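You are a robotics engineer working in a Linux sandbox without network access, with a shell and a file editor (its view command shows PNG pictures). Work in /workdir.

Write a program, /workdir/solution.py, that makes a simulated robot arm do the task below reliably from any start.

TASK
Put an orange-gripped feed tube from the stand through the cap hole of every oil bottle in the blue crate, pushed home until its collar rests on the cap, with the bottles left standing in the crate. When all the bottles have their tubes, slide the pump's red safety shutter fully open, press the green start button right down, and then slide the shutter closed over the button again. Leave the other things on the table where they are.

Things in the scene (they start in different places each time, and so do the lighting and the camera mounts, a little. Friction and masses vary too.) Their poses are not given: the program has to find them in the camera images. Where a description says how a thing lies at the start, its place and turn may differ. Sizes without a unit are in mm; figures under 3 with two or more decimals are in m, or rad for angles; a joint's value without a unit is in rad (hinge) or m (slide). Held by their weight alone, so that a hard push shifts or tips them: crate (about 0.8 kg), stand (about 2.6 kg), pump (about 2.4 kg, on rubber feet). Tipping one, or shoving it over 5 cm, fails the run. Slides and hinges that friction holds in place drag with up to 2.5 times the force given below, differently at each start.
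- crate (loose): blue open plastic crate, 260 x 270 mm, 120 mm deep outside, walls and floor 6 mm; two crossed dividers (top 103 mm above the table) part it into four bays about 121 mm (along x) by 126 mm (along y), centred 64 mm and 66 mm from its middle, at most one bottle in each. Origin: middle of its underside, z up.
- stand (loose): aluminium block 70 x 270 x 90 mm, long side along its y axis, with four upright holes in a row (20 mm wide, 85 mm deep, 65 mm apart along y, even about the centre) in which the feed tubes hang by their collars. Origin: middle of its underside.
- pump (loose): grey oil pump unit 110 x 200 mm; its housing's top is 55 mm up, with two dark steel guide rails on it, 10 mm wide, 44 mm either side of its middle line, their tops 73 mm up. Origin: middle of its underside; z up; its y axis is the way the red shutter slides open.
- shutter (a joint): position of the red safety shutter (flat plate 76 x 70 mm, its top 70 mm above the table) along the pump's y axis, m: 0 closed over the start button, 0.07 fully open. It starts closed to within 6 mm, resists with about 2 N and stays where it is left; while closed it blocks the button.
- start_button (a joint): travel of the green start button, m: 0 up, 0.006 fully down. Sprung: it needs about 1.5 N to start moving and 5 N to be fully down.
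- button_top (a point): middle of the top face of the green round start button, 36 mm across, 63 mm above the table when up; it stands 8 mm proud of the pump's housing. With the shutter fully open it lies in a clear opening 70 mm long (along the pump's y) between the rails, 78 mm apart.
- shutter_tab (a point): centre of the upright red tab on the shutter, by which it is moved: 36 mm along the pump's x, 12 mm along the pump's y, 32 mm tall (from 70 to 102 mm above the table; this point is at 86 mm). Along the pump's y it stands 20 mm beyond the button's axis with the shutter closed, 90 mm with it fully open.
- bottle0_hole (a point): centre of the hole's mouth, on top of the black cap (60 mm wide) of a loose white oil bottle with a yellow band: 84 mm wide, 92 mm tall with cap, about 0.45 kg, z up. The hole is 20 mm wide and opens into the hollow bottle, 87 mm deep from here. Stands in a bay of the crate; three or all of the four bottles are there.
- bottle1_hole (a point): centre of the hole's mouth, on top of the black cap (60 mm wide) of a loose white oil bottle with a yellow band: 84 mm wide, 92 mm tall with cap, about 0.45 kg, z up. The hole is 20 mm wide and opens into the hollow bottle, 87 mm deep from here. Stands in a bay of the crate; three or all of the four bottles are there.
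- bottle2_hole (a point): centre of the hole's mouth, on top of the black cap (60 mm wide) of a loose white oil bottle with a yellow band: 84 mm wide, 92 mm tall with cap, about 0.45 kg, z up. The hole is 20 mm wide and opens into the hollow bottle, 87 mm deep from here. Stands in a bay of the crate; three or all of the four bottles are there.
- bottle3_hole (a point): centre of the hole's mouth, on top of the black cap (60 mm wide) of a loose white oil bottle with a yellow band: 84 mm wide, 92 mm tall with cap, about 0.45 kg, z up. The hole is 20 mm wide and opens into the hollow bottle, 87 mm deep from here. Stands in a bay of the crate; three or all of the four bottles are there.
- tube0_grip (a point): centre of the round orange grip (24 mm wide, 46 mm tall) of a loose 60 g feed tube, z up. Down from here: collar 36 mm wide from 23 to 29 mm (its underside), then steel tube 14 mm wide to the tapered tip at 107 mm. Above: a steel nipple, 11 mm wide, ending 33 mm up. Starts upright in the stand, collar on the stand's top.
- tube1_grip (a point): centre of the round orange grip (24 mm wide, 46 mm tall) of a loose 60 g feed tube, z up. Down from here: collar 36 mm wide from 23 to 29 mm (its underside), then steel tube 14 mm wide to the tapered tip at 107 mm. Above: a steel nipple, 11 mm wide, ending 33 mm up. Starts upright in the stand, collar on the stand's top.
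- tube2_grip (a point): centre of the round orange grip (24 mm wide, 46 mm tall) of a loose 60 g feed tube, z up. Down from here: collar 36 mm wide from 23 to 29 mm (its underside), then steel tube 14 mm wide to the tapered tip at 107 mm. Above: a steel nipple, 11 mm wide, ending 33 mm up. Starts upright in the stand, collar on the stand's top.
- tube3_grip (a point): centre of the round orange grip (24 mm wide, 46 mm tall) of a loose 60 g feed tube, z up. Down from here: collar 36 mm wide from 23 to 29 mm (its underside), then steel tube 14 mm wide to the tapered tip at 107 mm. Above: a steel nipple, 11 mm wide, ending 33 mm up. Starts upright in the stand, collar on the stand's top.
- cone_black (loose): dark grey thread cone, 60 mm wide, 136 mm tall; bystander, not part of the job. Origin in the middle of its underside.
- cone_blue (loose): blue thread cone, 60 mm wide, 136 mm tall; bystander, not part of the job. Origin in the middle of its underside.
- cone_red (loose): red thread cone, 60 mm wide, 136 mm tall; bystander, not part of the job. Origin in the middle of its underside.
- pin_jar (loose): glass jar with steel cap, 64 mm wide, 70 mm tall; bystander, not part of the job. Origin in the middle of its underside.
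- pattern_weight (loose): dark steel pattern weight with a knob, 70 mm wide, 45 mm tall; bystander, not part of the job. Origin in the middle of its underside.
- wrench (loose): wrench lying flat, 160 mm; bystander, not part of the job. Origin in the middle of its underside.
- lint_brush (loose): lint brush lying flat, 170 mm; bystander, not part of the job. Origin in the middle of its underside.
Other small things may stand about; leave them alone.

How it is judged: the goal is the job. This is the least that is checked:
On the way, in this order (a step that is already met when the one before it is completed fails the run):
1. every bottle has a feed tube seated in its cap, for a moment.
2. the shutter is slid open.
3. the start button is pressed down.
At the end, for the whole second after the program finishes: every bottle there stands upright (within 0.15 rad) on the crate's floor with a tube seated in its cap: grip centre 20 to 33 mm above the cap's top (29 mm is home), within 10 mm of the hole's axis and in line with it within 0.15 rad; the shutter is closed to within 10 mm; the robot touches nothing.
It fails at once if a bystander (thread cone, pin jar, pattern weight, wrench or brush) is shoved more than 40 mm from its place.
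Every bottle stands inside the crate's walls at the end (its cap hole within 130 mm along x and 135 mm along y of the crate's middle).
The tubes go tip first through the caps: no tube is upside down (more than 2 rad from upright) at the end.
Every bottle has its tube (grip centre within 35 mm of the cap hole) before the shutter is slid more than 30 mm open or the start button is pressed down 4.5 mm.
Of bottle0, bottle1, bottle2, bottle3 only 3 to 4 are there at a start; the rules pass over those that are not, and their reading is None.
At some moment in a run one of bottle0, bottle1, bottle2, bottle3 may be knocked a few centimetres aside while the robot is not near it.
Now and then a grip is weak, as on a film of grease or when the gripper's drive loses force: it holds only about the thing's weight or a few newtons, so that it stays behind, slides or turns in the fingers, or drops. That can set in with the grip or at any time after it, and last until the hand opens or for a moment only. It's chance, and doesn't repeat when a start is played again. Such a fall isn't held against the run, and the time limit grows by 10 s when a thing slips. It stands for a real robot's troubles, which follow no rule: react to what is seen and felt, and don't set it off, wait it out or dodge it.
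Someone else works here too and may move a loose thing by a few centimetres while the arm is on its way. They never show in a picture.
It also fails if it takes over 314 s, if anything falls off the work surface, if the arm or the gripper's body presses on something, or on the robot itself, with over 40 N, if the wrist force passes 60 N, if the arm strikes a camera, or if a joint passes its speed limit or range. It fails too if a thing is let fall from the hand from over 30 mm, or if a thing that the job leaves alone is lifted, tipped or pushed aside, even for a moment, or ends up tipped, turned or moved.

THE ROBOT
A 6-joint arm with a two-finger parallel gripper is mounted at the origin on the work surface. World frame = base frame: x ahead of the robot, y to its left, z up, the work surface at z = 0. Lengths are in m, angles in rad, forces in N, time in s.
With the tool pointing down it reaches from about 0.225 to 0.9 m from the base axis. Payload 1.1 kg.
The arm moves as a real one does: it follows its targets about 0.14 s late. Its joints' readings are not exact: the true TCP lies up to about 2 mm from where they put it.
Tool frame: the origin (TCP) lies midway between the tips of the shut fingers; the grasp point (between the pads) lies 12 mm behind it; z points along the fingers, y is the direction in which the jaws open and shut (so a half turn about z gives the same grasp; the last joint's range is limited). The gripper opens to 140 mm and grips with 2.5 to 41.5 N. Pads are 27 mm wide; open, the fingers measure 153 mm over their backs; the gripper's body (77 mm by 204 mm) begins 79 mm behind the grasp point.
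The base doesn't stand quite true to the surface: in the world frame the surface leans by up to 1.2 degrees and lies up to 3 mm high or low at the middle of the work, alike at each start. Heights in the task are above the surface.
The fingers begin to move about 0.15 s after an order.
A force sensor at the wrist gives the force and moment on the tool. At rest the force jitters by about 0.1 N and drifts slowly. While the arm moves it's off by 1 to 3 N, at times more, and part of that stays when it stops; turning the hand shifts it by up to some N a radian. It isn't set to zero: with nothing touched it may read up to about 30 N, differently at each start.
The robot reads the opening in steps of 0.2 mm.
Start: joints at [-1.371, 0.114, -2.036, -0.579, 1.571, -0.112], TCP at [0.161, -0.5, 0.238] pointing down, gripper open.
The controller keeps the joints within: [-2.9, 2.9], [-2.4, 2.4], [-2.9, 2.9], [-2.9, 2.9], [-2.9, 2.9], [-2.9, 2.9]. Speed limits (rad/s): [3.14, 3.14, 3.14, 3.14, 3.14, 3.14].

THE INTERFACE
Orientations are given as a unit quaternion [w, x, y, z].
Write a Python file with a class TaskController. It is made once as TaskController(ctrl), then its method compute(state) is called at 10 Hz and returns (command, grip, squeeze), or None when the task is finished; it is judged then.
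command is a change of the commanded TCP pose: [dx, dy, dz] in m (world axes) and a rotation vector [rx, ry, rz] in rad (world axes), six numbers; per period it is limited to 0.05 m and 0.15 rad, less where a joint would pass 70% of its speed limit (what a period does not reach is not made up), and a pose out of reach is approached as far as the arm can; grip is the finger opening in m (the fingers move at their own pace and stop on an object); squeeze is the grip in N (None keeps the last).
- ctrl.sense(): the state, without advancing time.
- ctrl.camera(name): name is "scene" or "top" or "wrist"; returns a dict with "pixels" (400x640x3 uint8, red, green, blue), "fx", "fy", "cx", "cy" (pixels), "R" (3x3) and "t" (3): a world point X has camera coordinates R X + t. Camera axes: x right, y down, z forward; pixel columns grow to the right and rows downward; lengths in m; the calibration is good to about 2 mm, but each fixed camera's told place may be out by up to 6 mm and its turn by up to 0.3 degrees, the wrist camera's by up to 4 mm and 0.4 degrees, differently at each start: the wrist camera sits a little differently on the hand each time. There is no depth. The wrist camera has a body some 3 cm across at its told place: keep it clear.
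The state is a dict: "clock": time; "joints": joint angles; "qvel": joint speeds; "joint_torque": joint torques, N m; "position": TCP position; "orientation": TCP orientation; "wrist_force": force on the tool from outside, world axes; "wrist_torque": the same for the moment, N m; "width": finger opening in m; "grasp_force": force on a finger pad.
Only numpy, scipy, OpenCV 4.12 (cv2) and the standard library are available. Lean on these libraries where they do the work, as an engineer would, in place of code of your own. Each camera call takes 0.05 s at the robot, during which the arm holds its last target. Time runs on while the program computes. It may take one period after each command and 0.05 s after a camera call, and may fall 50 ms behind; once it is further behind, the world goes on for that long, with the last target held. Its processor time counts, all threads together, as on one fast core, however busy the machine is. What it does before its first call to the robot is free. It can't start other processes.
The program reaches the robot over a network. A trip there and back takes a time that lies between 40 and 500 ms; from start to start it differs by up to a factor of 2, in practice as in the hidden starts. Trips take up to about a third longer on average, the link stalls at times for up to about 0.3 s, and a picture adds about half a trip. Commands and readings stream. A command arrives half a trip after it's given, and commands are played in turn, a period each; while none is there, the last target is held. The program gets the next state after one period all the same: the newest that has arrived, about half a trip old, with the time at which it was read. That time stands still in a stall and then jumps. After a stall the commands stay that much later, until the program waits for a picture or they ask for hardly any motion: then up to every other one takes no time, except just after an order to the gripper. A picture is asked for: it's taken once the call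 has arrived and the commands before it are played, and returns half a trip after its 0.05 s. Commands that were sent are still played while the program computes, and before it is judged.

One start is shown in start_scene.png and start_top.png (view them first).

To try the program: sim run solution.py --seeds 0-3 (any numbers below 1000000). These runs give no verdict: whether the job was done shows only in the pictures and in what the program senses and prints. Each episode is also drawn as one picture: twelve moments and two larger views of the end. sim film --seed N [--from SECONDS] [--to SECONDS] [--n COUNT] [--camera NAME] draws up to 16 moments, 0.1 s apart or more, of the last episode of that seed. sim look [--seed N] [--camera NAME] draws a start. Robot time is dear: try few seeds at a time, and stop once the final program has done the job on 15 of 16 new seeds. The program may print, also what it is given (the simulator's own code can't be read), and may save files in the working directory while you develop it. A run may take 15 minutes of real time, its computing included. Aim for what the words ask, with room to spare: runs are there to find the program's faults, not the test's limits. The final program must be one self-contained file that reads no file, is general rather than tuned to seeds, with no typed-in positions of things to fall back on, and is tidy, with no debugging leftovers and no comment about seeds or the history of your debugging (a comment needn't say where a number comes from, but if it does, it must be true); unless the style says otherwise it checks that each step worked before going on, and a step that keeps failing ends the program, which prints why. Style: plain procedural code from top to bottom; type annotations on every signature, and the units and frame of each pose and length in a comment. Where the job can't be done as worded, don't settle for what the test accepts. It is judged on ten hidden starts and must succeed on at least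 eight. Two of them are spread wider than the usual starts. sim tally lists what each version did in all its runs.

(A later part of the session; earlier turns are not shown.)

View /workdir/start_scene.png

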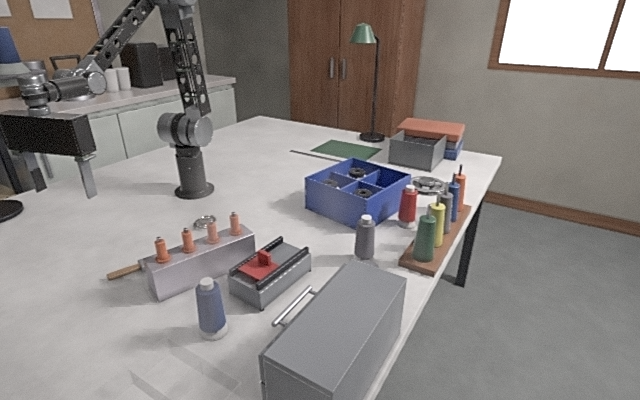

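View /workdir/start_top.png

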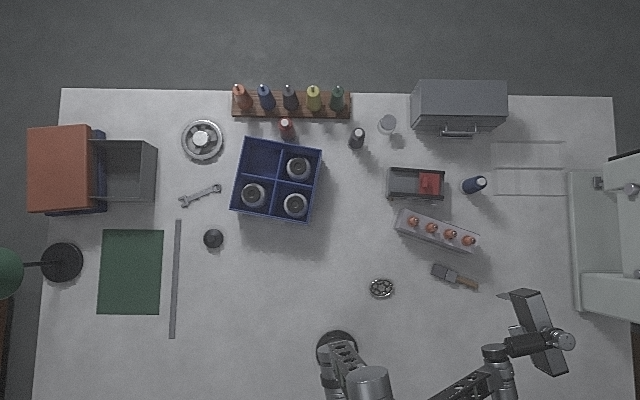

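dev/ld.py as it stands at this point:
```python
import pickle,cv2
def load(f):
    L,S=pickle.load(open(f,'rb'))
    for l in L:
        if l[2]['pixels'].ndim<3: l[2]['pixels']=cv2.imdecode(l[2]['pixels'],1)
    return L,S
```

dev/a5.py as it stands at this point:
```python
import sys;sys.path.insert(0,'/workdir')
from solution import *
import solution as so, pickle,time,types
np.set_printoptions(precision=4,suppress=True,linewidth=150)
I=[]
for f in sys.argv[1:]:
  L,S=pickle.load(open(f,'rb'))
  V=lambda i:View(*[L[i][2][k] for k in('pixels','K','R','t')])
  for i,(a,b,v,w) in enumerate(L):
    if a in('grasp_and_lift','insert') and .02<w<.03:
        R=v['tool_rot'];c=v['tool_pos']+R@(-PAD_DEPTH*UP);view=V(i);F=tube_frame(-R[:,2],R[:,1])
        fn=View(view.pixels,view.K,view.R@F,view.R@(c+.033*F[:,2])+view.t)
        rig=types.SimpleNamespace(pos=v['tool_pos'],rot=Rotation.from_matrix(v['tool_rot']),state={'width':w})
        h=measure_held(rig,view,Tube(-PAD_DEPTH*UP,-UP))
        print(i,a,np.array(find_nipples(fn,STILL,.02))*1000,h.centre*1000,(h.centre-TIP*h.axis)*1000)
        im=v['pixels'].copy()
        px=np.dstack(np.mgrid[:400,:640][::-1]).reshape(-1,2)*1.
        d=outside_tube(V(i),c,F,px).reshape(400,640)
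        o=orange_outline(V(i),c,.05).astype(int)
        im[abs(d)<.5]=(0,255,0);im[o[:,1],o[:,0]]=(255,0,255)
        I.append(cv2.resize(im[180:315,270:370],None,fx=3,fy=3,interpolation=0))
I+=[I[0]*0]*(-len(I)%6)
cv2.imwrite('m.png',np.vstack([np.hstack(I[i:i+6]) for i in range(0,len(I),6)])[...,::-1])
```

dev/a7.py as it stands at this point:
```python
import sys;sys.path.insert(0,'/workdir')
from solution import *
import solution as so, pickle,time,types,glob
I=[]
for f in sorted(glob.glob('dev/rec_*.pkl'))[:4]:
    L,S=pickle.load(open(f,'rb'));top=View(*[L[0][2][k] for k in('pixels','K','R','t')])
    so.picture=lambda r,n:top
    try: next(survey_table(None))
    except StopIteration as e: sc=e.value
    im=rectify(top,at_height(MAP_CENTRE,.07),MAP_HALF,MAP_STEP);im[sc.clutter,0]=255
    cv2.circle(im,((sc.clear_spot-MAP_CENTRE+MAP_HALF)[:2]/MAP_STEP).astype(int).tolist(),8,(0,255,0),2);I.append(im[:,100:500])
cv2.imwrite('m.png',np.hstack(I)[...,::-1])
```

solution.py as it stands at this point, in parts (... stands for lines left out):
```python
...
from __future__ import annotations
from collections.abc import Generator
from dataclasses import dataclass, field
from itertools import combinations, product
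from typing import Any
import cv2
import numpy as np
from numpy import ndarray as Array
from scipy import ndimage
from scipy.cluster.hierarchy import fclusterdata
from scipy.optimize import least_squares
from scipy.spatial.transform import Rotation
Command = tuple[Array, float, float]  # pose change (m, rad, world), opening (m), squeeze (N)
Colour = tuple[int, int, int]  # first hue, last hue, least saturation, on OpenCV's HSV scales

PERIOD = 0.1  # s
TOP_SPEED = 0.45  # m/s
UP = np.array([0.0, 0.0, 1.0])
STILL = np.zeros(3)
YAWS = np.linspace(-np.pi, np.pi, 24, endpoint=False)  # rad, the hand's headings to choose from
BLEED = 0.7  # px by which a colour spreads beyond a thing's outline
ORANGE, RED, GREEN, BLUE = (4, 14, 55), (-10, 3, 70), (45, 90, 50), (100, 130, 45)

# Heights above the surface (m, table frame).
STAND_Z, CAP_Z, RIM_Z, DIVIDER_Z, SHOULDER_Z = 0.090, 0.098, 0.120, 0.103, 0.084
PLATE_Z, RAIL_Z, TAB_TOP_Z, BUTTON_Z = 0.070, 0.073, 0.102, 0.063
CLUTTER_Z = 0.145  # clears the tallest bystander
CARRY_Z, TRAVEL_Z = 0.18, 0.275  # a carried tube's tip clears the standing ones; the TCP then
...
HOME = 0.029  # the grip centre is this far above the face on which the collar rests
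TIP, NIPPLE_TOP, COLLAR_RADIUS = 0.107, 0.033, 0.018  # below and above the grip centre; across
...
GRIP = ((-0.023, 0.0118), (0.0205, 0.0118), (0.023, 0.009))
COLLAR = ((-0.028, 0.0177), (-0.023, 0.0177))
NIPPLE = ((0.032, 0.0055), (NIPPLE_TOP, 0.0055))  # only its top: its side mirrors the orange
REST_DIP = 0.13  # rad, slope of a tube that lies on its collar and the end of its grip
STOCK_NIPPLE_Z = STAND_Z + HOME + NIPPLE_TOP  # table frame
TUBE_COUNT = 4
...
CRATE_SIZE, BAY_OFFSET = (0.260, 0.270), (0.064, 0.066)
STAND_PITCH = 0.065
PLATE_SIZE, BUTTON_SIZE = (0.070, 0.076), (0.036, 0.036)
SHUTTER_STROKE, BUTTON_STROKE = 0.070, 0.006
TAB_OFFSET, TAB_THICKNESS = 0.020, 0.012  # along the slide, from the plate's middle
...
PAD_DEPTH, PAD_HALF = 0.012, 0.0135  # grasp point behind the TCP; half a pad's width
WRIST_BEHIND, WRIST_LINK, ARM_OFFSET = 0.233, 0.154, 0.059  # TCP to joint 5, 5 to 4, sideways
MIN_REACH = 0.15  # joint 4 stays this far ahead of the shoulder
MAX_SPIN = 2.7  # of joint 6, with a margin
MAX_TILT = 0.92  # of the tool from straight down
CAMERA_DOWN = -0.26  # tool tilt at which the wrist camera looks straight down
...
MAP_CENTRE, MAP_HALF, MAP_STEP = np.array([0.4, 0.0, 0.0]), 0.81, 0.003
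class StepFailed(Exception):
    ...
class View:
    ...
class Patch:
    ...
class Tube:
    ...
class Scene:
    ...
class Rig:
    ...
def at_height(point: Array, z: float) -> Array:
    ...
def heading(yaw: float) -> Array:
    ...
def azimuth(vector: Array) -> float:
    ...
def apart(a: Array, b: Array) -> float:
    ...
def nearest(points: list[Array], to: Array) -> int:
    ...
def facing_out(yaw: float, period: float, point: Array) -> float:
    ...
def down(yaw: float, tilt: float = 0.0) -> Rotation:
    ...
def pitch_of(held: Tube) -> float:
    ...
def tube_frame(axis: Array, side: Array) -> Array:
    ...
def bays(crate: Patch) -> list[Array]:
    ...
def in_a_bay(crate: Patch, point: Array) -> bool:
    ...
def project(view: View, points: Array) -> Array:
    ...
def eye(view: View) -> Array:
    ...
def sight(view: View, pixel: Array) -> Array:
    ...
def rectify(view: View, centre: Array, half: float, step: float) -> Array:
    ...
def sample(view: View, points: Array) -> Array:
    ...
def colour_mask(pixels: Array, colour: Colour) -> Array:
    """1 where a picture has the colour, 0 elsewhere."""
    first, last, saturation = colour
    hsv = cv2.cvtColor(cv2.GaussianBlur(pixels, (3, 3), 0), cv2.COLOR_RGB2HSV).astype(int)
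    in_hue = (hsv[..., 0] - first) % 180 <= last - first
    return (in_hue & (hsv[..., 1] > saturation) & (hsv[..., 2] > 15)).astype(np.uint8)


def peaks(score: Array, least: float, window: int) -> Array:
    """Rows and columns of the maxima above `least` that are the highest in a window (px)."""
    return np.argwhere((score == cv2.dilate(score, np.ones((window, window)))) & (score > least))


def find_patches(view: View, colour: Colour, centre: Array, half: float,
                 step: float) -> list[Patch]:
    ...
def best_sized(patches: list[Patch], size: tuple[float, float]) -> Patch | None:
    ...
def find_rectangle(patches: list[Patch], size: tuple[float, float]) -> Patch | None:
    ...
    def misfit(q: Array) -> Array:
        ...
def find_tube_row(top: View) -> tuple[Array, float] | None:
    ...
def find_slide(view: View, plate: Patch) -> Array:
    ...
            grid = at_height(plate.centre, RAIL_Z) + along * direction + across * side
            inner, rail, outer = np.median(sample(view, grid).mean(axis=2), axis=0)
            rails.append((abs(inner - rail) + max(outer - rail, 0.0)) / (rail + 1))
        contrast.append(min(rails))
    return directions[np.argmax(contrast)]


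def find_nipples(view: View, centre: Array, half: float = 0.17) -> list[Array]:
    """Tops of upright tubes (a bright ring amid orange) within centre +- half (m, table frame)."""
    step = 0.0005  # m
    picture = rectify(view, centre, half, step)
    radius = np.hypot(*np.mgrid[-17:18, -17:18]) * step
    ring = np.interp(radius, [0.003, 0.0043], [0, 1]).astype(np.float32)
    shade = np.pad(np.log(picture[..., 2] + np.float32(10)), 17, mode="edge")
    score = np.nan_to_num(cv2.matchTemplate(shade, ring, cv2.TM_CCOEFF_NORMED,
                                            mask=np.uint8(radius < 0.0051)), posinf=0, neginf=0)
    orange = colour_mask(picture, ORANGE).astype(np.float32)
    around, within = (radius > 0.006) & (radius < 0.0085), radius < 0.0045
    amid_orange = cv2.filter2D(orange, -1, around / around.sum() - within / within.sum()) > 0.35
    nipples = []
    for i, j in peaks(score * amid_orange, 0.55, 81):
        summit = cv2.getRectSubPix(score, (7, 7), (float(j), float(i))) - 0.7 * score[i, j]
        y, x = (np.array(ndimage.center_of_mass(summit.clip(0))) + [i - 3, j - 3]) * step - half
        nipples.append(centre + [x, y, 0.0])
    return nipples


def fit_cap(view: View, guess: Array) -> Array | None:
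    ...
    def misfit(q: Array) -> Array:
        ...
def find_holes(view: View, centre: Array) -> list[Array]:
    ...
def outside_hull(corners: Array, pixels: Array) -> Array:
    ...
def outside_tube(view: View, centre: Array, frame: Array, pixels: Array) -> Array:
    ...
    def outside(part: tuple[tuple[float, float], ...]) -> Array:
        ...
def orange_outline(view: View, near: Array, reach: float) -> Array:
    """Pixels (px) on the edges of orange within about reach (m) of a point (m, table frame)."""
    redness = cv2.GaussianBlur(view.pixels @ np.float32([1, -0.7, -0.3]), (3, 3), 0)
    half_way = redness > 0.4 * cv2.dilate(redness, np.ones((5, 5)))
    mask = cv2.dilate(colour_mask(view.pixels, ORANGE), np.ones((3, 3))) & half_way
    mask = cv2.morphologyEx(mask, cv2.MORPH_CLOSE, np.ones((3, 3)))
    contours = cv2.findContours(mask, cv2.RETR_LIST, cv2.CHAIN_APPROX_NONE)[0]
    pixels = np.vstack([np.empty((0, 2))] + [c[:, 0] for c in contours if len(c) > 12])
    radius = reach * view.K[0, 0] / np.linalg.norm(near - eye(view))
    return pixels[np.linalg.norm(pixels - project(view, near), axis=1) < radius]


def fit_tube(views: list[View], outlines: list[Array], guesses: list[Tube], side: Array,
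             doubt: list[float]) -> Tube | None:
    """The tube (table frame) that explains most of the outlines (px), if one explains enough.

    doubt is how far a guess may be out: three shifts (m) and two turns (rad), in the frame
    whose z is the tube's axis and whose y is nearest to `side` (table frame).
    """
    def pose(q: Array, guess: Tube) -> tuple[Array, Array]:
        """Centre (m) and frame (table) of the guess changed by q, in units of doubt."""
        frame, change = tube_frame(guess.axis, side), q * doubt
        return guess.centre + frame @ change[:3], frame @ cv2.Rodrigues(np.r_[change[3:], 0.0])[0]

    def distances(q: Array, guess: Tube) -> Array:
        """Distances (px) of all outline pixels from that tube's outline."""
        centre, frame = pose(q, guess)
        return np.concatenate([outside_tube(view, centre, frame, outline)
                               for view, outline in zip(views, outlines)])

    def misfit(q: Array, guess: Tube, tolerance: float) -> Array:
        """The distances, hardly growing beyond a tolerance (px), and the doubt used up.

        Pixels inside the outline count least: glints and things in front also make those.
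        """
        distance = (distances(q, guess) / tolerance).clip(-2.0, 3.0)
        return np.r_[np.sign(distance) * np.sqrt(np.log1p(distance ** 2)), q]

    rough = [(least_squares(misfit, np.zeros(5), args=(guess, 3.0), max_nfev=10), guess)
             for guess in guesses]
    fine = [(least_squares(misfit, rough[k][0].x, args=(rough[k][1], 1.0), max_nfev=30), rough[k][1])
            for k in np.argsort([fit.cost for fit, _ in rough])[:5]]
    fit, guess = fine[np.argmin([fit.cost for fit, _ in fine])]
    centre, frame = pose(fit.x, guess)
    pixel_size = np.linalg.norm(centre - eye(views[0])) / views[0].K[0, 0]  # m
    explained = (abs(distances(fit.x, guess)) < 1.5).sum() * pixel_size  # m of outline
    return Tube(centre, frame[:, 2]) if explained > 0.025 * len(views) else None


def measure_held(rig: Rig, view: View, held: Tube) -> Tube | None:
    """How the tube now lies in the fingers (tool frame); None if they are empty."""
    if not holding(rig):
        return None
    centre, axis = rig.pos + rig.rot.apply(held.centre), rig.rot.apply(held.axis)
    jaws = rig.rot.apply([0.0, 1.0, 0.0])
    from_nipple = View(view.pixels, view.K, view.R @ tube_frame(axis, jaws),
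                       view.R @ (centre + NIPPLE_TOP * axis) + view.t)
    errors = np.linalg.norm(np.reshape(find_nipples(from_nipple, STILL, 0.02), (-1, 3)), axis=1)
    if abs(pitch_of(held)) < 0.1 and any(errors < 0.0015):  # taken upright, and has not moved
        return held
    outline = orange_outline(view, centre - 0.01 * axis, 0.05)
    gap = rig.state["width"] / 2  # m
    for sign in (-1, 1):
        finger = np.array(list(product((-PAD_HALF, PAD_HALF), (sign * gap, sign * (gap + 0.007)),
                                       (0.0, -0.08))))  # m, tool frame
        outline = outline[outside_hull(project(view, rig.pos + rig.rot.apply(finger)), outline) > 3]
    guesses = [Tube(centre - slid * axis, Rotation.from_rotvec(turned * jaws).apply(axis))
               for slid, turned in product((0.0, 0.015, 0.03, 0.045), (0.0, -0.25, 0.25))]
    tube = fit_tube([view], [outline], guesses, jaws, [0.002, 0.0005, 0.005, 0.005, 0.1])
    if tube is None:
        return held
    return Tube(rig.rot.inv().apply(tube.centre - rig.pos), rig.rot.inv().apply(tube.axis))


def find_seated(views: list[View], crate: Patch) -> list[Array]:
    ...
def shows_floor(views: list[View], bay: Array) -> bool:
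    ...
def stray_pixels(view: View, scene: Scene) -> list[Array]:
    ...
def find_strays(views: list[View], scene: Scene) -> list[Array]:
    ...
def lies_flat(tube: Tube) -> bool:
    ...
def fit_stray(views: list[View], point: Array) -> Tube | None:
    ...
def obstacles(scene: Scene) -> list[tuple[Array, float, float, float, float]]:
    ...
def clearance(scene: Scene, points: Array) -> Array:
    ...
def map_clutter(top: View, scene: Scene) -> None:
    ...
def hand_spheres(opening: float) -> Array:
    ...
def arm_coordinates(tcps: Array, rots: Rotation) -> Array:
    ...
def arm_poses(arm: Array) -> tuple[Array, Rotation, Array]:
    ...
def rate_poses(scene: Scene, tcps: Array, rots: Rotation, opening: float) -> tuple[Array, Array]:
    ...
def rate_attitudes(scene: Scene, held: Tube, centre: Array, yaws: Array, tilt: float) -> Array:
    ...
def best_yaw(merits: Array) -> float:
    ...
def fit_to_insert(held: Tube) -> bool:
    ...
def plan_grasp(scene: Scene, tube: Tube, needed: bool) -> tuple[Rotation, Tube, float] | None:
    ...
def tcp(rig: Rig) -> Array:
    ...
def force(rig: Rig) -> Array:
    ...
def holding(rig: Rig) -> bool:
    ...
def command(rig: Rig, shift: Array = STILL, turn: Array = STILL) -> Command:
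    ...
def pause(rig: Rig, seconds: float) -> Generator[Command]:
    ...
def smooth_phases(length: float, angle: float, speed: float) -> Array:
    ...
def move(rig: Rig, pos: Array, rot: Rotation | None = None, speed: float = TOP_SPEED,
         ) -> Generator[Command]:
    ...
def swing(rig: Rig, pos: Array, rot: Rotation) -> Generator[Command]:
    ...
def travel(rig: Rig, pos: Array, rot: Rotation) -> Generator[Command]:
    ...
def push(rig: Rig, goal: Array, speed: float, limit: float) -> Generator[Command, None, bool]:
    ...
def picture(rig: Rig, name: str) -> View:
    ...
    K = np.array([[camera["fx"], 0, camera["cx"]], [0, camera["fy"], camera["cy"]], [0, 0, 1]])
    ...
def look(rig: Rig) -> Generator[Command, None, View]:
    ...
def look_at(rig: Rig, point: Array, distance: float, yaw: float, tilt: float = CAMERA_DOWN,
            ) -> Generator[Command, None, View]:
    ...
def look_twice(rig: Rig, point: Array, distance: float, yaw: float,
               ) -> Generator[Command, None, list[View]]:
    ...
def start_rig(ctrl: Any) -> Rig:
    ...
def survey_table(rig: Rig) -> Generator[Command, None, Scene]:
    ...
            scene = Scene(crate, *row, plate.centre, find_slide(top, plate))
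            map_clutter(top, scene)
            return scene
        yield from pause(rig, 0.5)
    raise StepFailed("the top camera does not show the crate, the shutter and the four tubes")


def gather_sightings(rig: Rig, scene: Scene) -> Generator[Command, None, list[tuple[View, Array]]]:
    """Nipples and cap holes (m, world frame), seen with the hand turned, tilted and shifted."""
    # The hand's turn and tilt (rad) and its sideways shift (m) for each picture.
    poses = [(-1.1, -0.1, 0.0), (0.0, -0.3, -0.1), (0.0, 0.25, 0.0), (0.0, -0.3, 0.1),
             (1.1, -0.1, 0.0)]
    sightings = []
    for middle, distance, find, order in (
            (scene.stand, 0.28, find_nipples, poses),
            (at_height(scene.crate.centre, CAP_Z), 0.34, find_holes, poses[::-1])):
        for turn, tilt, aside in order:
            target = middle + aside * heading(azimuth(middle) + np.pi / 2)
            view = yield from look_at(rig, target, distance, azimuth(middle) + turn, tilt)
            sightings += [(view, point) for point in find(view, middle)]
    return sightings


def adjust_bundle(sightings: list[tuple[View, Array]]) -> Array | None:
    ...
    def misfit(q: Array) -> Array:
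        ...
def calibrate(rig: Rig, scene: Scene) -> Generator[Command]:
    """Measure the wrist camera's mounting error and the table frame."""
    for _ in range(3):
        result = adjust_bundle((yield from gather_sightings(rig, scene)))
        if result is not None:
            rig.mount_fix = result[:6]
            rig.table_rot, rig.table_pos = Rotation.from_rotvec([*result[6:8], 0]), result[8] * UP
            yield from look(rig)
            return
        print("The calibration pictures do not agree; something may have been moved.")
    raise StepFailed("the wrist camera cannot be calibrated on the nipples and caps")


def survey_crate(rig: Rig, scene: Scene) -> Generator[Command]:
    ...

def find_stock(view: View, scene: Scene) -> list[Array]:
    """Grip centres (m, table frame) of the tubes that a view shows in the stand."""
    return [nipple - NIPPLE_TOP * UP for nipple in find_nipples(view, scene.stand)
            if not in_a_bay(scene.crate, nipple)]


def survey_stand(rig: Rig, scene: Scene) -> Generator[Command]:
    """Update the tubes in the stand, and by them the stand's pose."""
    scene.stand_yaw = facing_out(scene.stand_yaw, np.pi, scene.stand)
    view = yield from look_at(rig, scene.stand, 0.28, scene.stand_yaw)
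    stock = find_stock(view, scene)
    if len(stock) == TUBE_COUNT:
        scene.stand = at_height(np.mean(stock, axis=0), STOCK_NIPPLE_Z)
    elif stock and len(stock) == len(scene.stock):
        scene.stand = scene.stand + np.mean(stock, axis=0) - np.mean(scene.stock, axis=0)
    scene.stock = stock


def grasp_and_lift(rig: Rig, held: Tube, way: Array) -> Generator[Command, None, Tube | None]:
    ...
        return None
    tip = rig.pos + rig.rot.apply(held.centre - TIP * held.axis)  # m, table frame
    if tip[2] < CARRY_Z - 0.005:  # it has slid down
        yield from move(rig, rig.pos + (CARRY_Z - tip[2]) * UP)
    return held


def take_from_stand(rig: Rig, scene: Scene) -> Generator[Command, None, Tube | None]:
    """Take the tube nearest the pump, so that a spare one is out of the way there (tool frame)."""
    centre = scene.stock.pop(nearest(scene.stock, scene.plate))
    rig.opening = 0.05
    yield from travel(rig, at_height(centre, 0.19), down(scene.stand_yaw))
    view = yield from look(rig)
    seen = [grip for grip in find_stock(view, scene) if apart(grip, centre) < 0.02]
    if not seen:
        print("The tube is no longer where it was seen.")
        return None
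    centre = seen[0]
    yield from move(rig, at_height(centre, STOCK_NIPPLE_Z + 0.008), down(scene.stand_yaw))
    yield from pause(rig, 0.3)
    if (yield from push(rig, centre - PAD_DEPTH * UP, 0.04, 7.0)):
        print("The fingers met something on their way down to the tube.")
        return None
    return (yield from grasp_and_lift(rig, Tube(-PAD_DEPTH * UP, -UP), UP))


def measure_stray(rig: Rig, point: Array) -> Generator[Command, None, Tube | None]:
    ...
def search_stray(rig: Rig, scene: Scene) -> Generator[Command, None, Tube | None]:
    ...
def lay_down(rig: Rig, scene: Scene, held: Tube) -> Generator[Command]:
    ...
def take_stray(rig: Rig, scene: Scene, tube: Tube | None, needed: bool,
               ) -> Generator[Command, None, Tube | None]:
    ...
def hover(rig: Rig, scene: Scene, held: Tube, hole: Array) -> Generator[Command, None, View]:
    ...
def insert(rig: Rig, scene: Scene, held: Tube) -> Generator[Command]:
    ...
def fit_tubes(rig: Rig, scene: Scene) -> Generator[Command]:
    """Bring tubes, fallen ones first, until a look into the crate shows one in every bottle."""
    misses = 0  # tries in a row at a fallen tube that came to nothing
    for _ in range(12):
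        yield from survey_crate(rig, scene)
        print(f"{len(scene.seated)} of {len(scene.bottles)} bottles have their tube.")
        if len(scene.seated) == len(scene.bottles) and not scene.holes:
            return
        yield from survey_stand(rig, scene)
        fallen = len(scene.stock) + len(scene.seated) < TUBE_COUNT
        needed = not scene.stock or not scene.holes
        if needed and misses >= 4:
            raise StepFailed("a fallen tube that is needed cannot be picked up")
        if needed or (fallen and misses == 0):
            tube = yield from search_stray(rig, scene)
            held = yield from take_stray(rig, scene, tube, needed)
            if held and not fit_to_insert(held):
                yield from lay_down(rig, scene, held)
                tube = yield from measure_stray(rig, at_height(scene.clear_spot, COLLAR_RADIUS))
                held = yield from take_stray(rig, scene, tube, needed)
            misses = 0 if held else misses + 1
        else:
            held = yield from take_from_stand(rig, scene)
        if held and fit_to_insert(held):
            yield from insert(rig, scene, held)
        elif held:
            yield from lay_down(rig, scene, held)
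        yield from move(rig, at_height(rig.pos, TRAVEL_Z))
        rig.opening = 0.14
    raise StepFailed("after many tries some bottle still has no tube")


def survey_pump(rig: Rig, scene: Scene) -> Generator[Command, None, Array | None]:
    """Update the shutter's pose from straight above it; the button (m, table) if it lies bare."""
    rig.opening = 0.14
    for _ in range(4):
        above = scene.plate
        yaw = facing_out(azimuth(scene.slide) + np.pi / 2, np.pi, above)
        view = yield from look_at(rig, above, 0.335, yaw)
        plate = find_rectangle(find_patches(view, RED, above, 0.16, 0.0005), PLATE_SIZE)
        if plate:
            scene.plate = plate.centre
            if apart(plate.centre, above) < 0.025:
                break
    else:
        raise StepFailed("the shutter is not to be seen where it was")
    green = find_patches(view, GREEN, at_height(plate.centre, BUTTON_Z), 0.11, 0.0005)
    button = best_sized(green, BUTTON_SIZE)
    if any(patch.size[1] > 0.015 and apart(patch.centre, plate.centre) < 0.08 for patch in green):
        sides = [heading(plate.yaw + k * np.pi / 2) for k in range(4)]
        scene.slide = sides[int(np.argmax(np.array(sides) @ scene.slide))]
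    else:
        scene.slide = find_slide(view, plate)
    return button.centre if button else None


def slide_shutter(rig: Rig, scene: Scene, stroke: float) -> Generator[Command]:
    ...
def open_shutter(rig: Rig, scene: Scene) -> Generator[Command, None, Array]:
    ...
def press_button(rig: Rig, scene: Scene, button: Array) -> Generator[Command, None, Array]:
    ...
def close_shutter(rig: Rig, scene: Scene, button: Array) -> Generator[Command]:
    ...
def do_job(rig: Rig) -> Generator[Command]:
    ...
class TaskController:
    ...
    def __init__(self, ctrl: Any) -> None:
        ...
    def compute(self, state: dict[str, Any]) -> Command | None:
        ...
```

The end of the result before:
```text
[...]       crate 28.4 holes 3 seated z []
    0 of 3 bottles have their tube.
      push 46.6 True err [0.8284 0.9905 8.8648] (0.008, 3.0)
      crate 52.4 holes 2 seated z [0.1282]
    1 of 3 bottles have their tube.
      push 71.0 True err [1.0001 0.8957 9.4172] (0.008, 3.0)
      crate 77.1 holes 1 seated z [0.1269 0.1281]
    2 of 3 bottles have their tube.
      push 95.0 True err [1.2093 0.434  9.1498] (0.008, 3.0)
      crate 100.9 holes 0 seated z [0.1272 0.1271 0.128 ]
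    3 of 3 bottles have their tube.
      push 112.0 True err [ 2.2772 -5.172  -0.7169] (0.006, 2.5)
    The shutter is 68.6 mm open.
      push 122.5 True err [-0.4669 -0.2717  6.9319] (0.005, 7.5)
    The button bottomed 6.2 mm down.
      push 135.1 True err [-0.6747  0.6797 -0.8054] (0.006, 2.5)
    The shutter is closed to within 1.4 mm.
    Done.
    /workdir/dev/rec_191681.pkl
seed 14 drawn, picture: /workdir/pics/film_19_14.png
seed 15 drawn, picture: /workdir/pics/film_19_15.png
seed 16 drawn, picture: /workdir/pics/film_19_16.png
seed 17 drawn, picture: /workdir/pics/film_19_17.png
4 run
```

```bash
cd /workdir; sed -i "s/L,S=pickle.load(open(f,'rb'))/from ld import load;L,S=load(f)/; s/('grasp_and_lift','insert')/('grasp_and_lift','insert','hover')/; s/^I=\[\]/I=[];pk=so.peaks\ndef spy(sc,l,w):\n    print('%.2f'%sc[35:46,35:46].max(),end=' ');return pk(sc,l,w)\nso.peaks=spy/" dev/a5.py; python3 dev/a5.py dev/rec_192077.pkl dev/rec_191625.pkl
```

View /workdir/m.png

```text
0.49 0.49 16 grasp_and_lift [] [ -0.2121   0.1325 -10.4343] [-1.3568 -0.7129 96.5562]
0.79 0.79 17 hover [[ 0.1182 -0.2278  0.    ]] [ -0.  -0. -12.] [ 0.  0. 95.]
0.31 0.31 18 insert [[ 4.406  -0.2423  0.    ]] [ -0.905   -0.1409 -15.1146] [ 2.0868 -0.3718 91.8433]
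0.00 0.00 23 grasp_and_lift [] [  0.7821   0.0687 -10.9578] [-4.8911 -0.6758 95.8891]
-0.00 -0.00 24 hover [] [-1.5784 -0.5892  4.7142] [-15.3014  -0.7972 110.8303]
0.58 0.58 25 insert [[-0.2603 -0.2046  0.    ]] [ -0.  -0. -12.] [ 0.  0. 95.]
0.00 0.00 26 hover [] [ -0.7628  -0.1079 -11.3845] [-5.1333 -0.0805 95.5262]
0.41 0.41 27 insert [] [ -0.5518  -0.5528 -10.5891] [-1.5135 -0.5567 96.4066]
0.00 0.00 32 grasp_and_lift [] [ -0.2176  -0.2903 -10.5425] [-1.3353 -0.3879 96.4516]
0.62 0.62 33 hover [[ 0.1787 -0.3549  0.    ]] [ -0.  -0. -12.] [ 0.  0. 95.]
0.00 0.00 34 insert [] [-0.8534 -0.4667  3.9296] [-12.2584  -0.6793 110.3198]
0.53 0.53 16 grasp_and_lift [] [ -0.274   -0.4583 -10.554 ] [ 1.5769  0.1279 96.4283]
0.66 0.66 17 hover [[ 0.1538 -0.296   0.    ]] [ -0.  -0. -12.] [ 0.  0. 95.]
0.54 0.54 18 insert [] [-1.3758 -0.5194 -7.4635] [ 4.0191 -0.0292 99.3993]
0.35 0.35 23 grasp_and_lift [] [-0.7431 -0.474  -9.3132] [ 1.8742 -0.0461 97.654 ]
0.52 0.52 24 hover [] [-1.583  -0.5613 -9.0134] [-0.9889 -0.2008 97.9843]
0.00 0.00 25 insert [] [-0.539  -0.5597 -9.9146] [ 2.6676 -0.3521 97.0371]
0.50 0.50 30 grasp_and_lift [] [  0.0414  -0.3547 -11.5556] [ 1.6797 -0.1838 95.4318]
0.65 0.65 31 hover [[ 0.3558 -0.4456  0.    ]] [ -0.  -0. -12.] [ 0.  0. 95.]
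0.00 0.00 32 insert [] [ -0.6108  -0.5653 -10.2846] [ 3.1967 -0.5217 96.6477]
```

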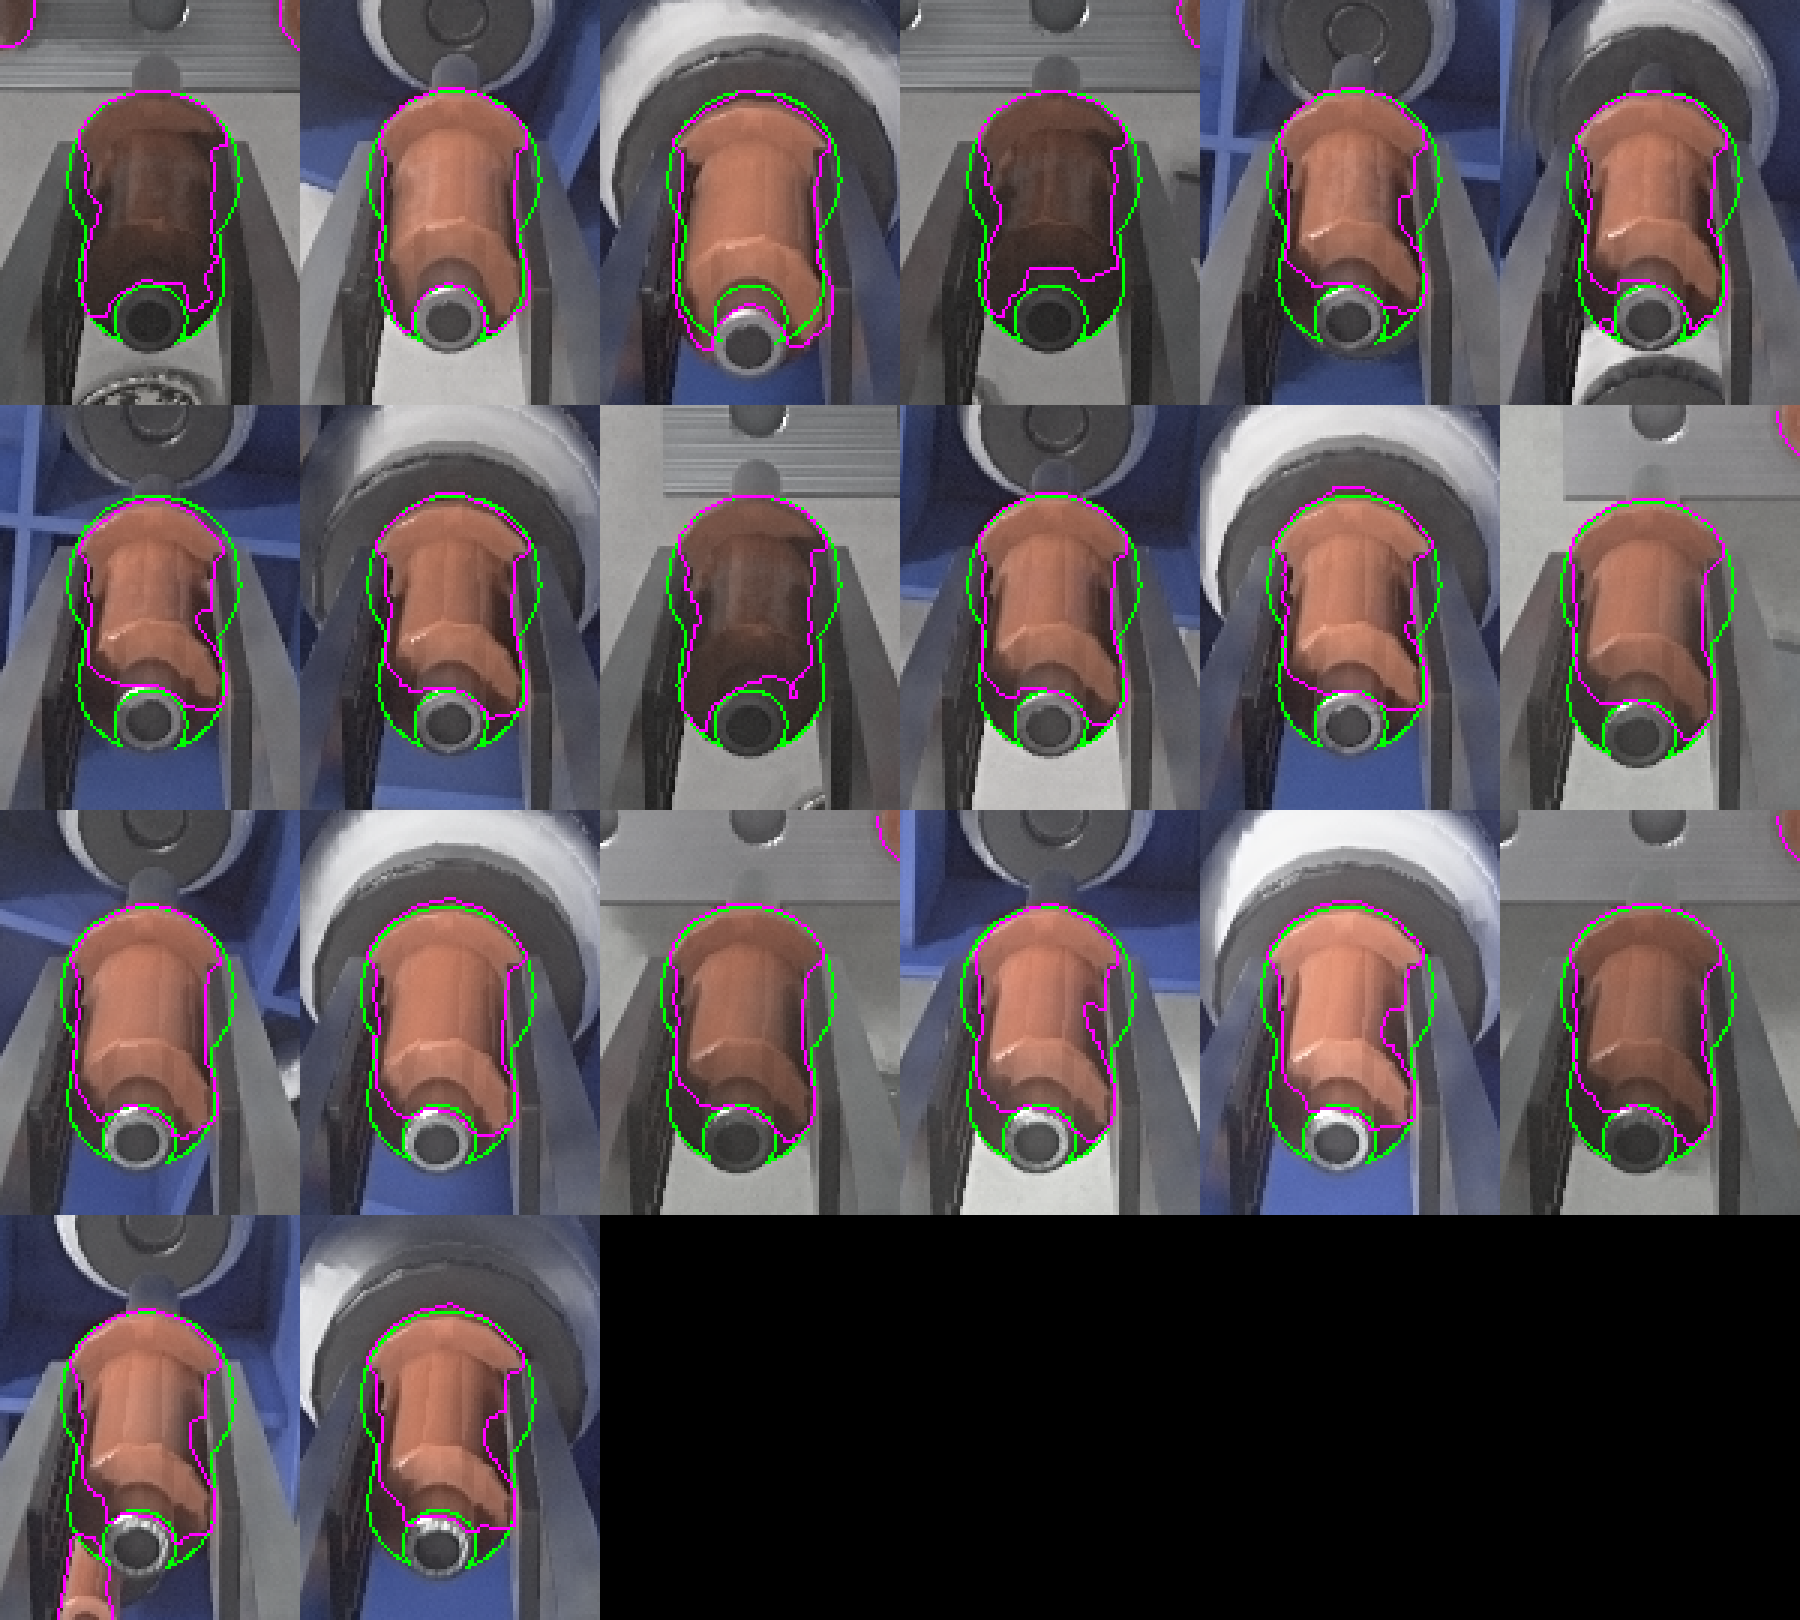

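```bash
cd /workdir; python3 - <<'E'
s=open('solution.py').read()
def rep(a,b):
    global s
    assert s.count(a)==1,(s.count(a),a)
    s=s.replace(a,b)
def block(a,b,new):
    global s
    i=s.index(a);j=s.index(b,i);s=s[:i]+new+s[j:]
rep('''def peaks(''','''def grip_mask(pixels: Array) -> Array:
    """1 where a picture has the colour of a grip, which is a dull red in deep shade."""
    shade = cv2.GaussianBlur(pixels[..., 0], (3, 3), 0) < 70
    return colour_mask(pixels, ORANGE) | (colour_mask(pixels, SHADED_ORANGE) & shade)


def peaks(''')
rep("ORANGE, RED, GREEN, BLUE = (4, 14, 55), (-10, 3, 70), (45, 90, 50), (100, 130, 45)","ORANGE, SHADED_ORANGE = (4, 14, 55), (-10, 14, 45)\nRED, GREEN, BLUE = (-10, 3, 70), (45, 90, 50), (100, 130, 45)")
block("def find_nipples(","    nipples = []",'''def nipple_likeness(picture: Array) -> Array:
    """How much each place in a picture (FINE m to a pixel) is like a dark bore in a bright ring."""
    radius = np.hypot(*np.mgrid[-11:12, -11:12]) * FINE  # m
    ring = np.interp(radius, [0.003, 0.0043], [0, 1]).astype(np.float32)
    shade = np.pad(np.log(picture[..., 1] + np.float32(10)), 11, mode="edge")
    score = cv2.matchTemplate(shade, ring, cv2.TM_CCOEFF_NORMED, mask=np.uint8(radius < 0.0049))
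    return np.nan_to_num(score, posinf=0, neginf=0)


def find_nipples(view: View, centre: Array) -> list[Array]:
    """Tops of upright tubes near centre (m, table frame): steel nipples amid orange."""
    half = 0.17  # m
    picture = rectify(view, centre, half, FINE)
    score = nipple_likeness(picture)
    radius = np.hypot(*np.mgrid[-17:18, -17:18]) * FINE  # m
    around, within = (radius > 0.006) & (radius < 0.0085), radius < 0.0045
    amid_orange = cv2.filter2D(grip_mask(picture).astype(np.float32), -1,
                               around / around.sum() - within / within.sum()) > 0.3
''')
rep("[i - 3, j - 3]) * step - half","[i - 3, j - 3]) * FINE - half")
rep("peaks(score * amid_orange, 0.55, 81)","peaks(score * amid_orange, 0.6, 81)")
rep("BLEED = 0.7 ","FINE = 0.0005  # m to a pixel when small things are measured\nBLEED = 0.7 ")
s=s.replace("0.16, 0.0005)","0.16, FINE)").replace("0.11, 0.0005)","0.11, FINE)")
rep("cv2.dilate(colour_mask(view.pixels, ORANGE), np.ones((3, 3)))","cv2.dilate(grip_mask(view.pixels), np.ones((3, 3)))")
block("    errors = np.linalg.norm(np.reshape","    outline = orange_outline(view, centre - 0.01",'''    likeness = nipple_likeness(rectify(from_nipple, STILL, 20 * FINE, FINE))[17:24, 17:24].max()
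    if abs(pitch_of(held)) < 0.1 and likeness > 0.55:  # taken upright, and it has not moved
        return held
''')
rep('''    fine = [(least_squares(misfit, rough[k][0].x, args=(rough[k][1], 1.0), max_nfev=30), rough[k][1])
            for k in np.argsort([fit.cost for fit, _ in rough])[:5]]
''','''    hopeful = [rough[k] for k in np.argsort([fit.cost for fit, _ in rough])[:5]]
    fine = [(least_squares(misfit, fit.x, args=(guess, 1.0), max_nfev=30), guess)
            for fit, guess in hopeful]
''')
open('solution.py','w').write(s)
E
cat > dev/a13.py <<'E'
import sys;sys.path.insert(0,'/workdir')
from solution import *
import solution as so,types,glob
from ld import load
np.set_printoptions(precision=2,suppress=True,linewidth=200)
nl=nipple_likeness;pk=peaks
for f in sorted(glob.glob('dev/rec_*.pkl')):
    if any(k in f for k in('164228','168016','181812','180477')): continue
    L,S=load(f);A=[];E=[];T=[];F=[];C=[];Z=[]
    for l in L:
        v=l[2];view=View(*[v[k] for k in('pixels','K','R','t')])
        if l[0] in('grasp_and_lift','hover','held','hole') and .02<l[3]<.03 and v['tool_rot'][2,2]<-.99:
            rig=types.SimpleNamespace(pos=v['tool_pos'],rot=Rotation.from_matrix(v['tool_rot']),state={'width':l[3]})
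            def spy(p): 
                s=nl(p);A.append(s[17:24,17:24].max());return s*0
            so.nipple_likeness=spy
            h=measure_held(rig,view,Tube(-PAD_DEPTH*UP,-UP));E.append((h.centre-TIP*h.axis)[0]*1000);so.nipple_likeness=nl
        if l[0] in('survey_stand','take_from_stand') or (l[0] in('gather_sightings','calibrate') and v['tool_pos'][1]<-.1):
            def sp(sc,least,w):
                ij=pk(sc,.2,w);x=sc[ij[:,0],ij[:,1]];T.extend(x[x>.6]);F.extend(x[x<=.6]);C.append(int((x>.6).sum()));return pk(sc,least,w)
            so.peaks=sp;find_nipples(view,at_height(v['tool_pos'],.152));so.peaks=pk
    print(f,'held',np.array(A),'tipx',np.array(E).round(1));print('    true min',np.sort(T)[:3],'false max',np.sort(F)[-3:],C)
E
python3 dev/a13.py
```

```text
dev/rec_14981.pkl held [0.89 0.88 0.87 0.93 0.88 0.9  0.9 ] tipx [ 1.3 -0.2  1.1  0.5  0.8  1.3  0.1]
    true min [] false max [] []
dev/rec_159434.pkl held [0.83 0.82 0.83] tipx [-1.3 -1.  -0.6]
    true min [0.85 0.85 0.86] false max [0.27 0.38] [4, 4, 4, 4, 4, 3, 3, 3, 2, 2]
dev/rec_159634.pkl held [0.68 0.62 0.64 0.68] tipx [0.9 0.8 0.3 0.8]
    true min [0.85 0.85 0.86] false max [0.29 0.3  0.4 ] [4, 4, 4, 4, 4, 4, 3, 3, 2, 1, 1, 1]
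dev/rec_185929.pkl held [0.79 0.8  0.79 0.77 0.85 0.85 0.78] tipx [4.1 2.7 3.9 3.7 3.3 4.  2.3]
    true min [0.86 0.87 0.88] false max [] [4, 4, 4, 3, 4, 4, 4, 3, 2, 2, 2, 2, 1, 1]
dev/rec_186774.pkl held [ 0.78  0.79  0.7  -0.24  0.81  0.82] tipx [ 1.   0.3  3.6  0.   1.1 -0.3]
    true min [0.85 0.85 0.86] false max [0.38 0.38 0.4 ] [4, 3, 4, 3, 4, 4, 4, 3, 2, 3, 2, 2, 2, 2]
dev/rec_191625.pkl held [0.72 0.85 0.68 0.76 0.68 0.78] tipx [ 1.3  0.5  1.9 -0.9  1.6  0.4]
    true min [0.76 0.88 0.89] false max [0.36 0.37 0.42] [4, 3, 4, 3, 4, 4, 3, 3, 3, 2, 2]
dev/rec_191681.pkl held [0.85 0.85 0.8  0.85 0.83 0.86] tipx [ 0.6  0.6  0.3 -0.4  0.4 -1. ]
    true min [0.86 0.87 0.88] false max [0.23] [4, 4, 4, 4, 4, 4, 3, 2, 2, 2]
dev/rec_192077.pkl held [0.83 0.88 0.79 0.73 0.8  0.78 0.75] tipx [ 0.   0.4 -2.   0.3 -5.3 -0.8  0.1]
    true min [0.89 0.89 0.9 ] false max [0.35 0.44 0.48] [4, 4, 4, 3, 4, 4, 4, 3, 3, 2, 1]
dev/rec_192235.pkl held [0.8  0.84 0.75 0.85 0.76 0.72 0.76 0.76] tipx [-0.4 -0.1  0.5  0.1  0.8 -1.3  0.7 -0.5]
    true min [0.86 0.88 0.88] false max [0.32 0.32 0.35] [4, 3, 4, 3, 4, 4, 4, 3, 2, 2, 2, 1, 1]
```

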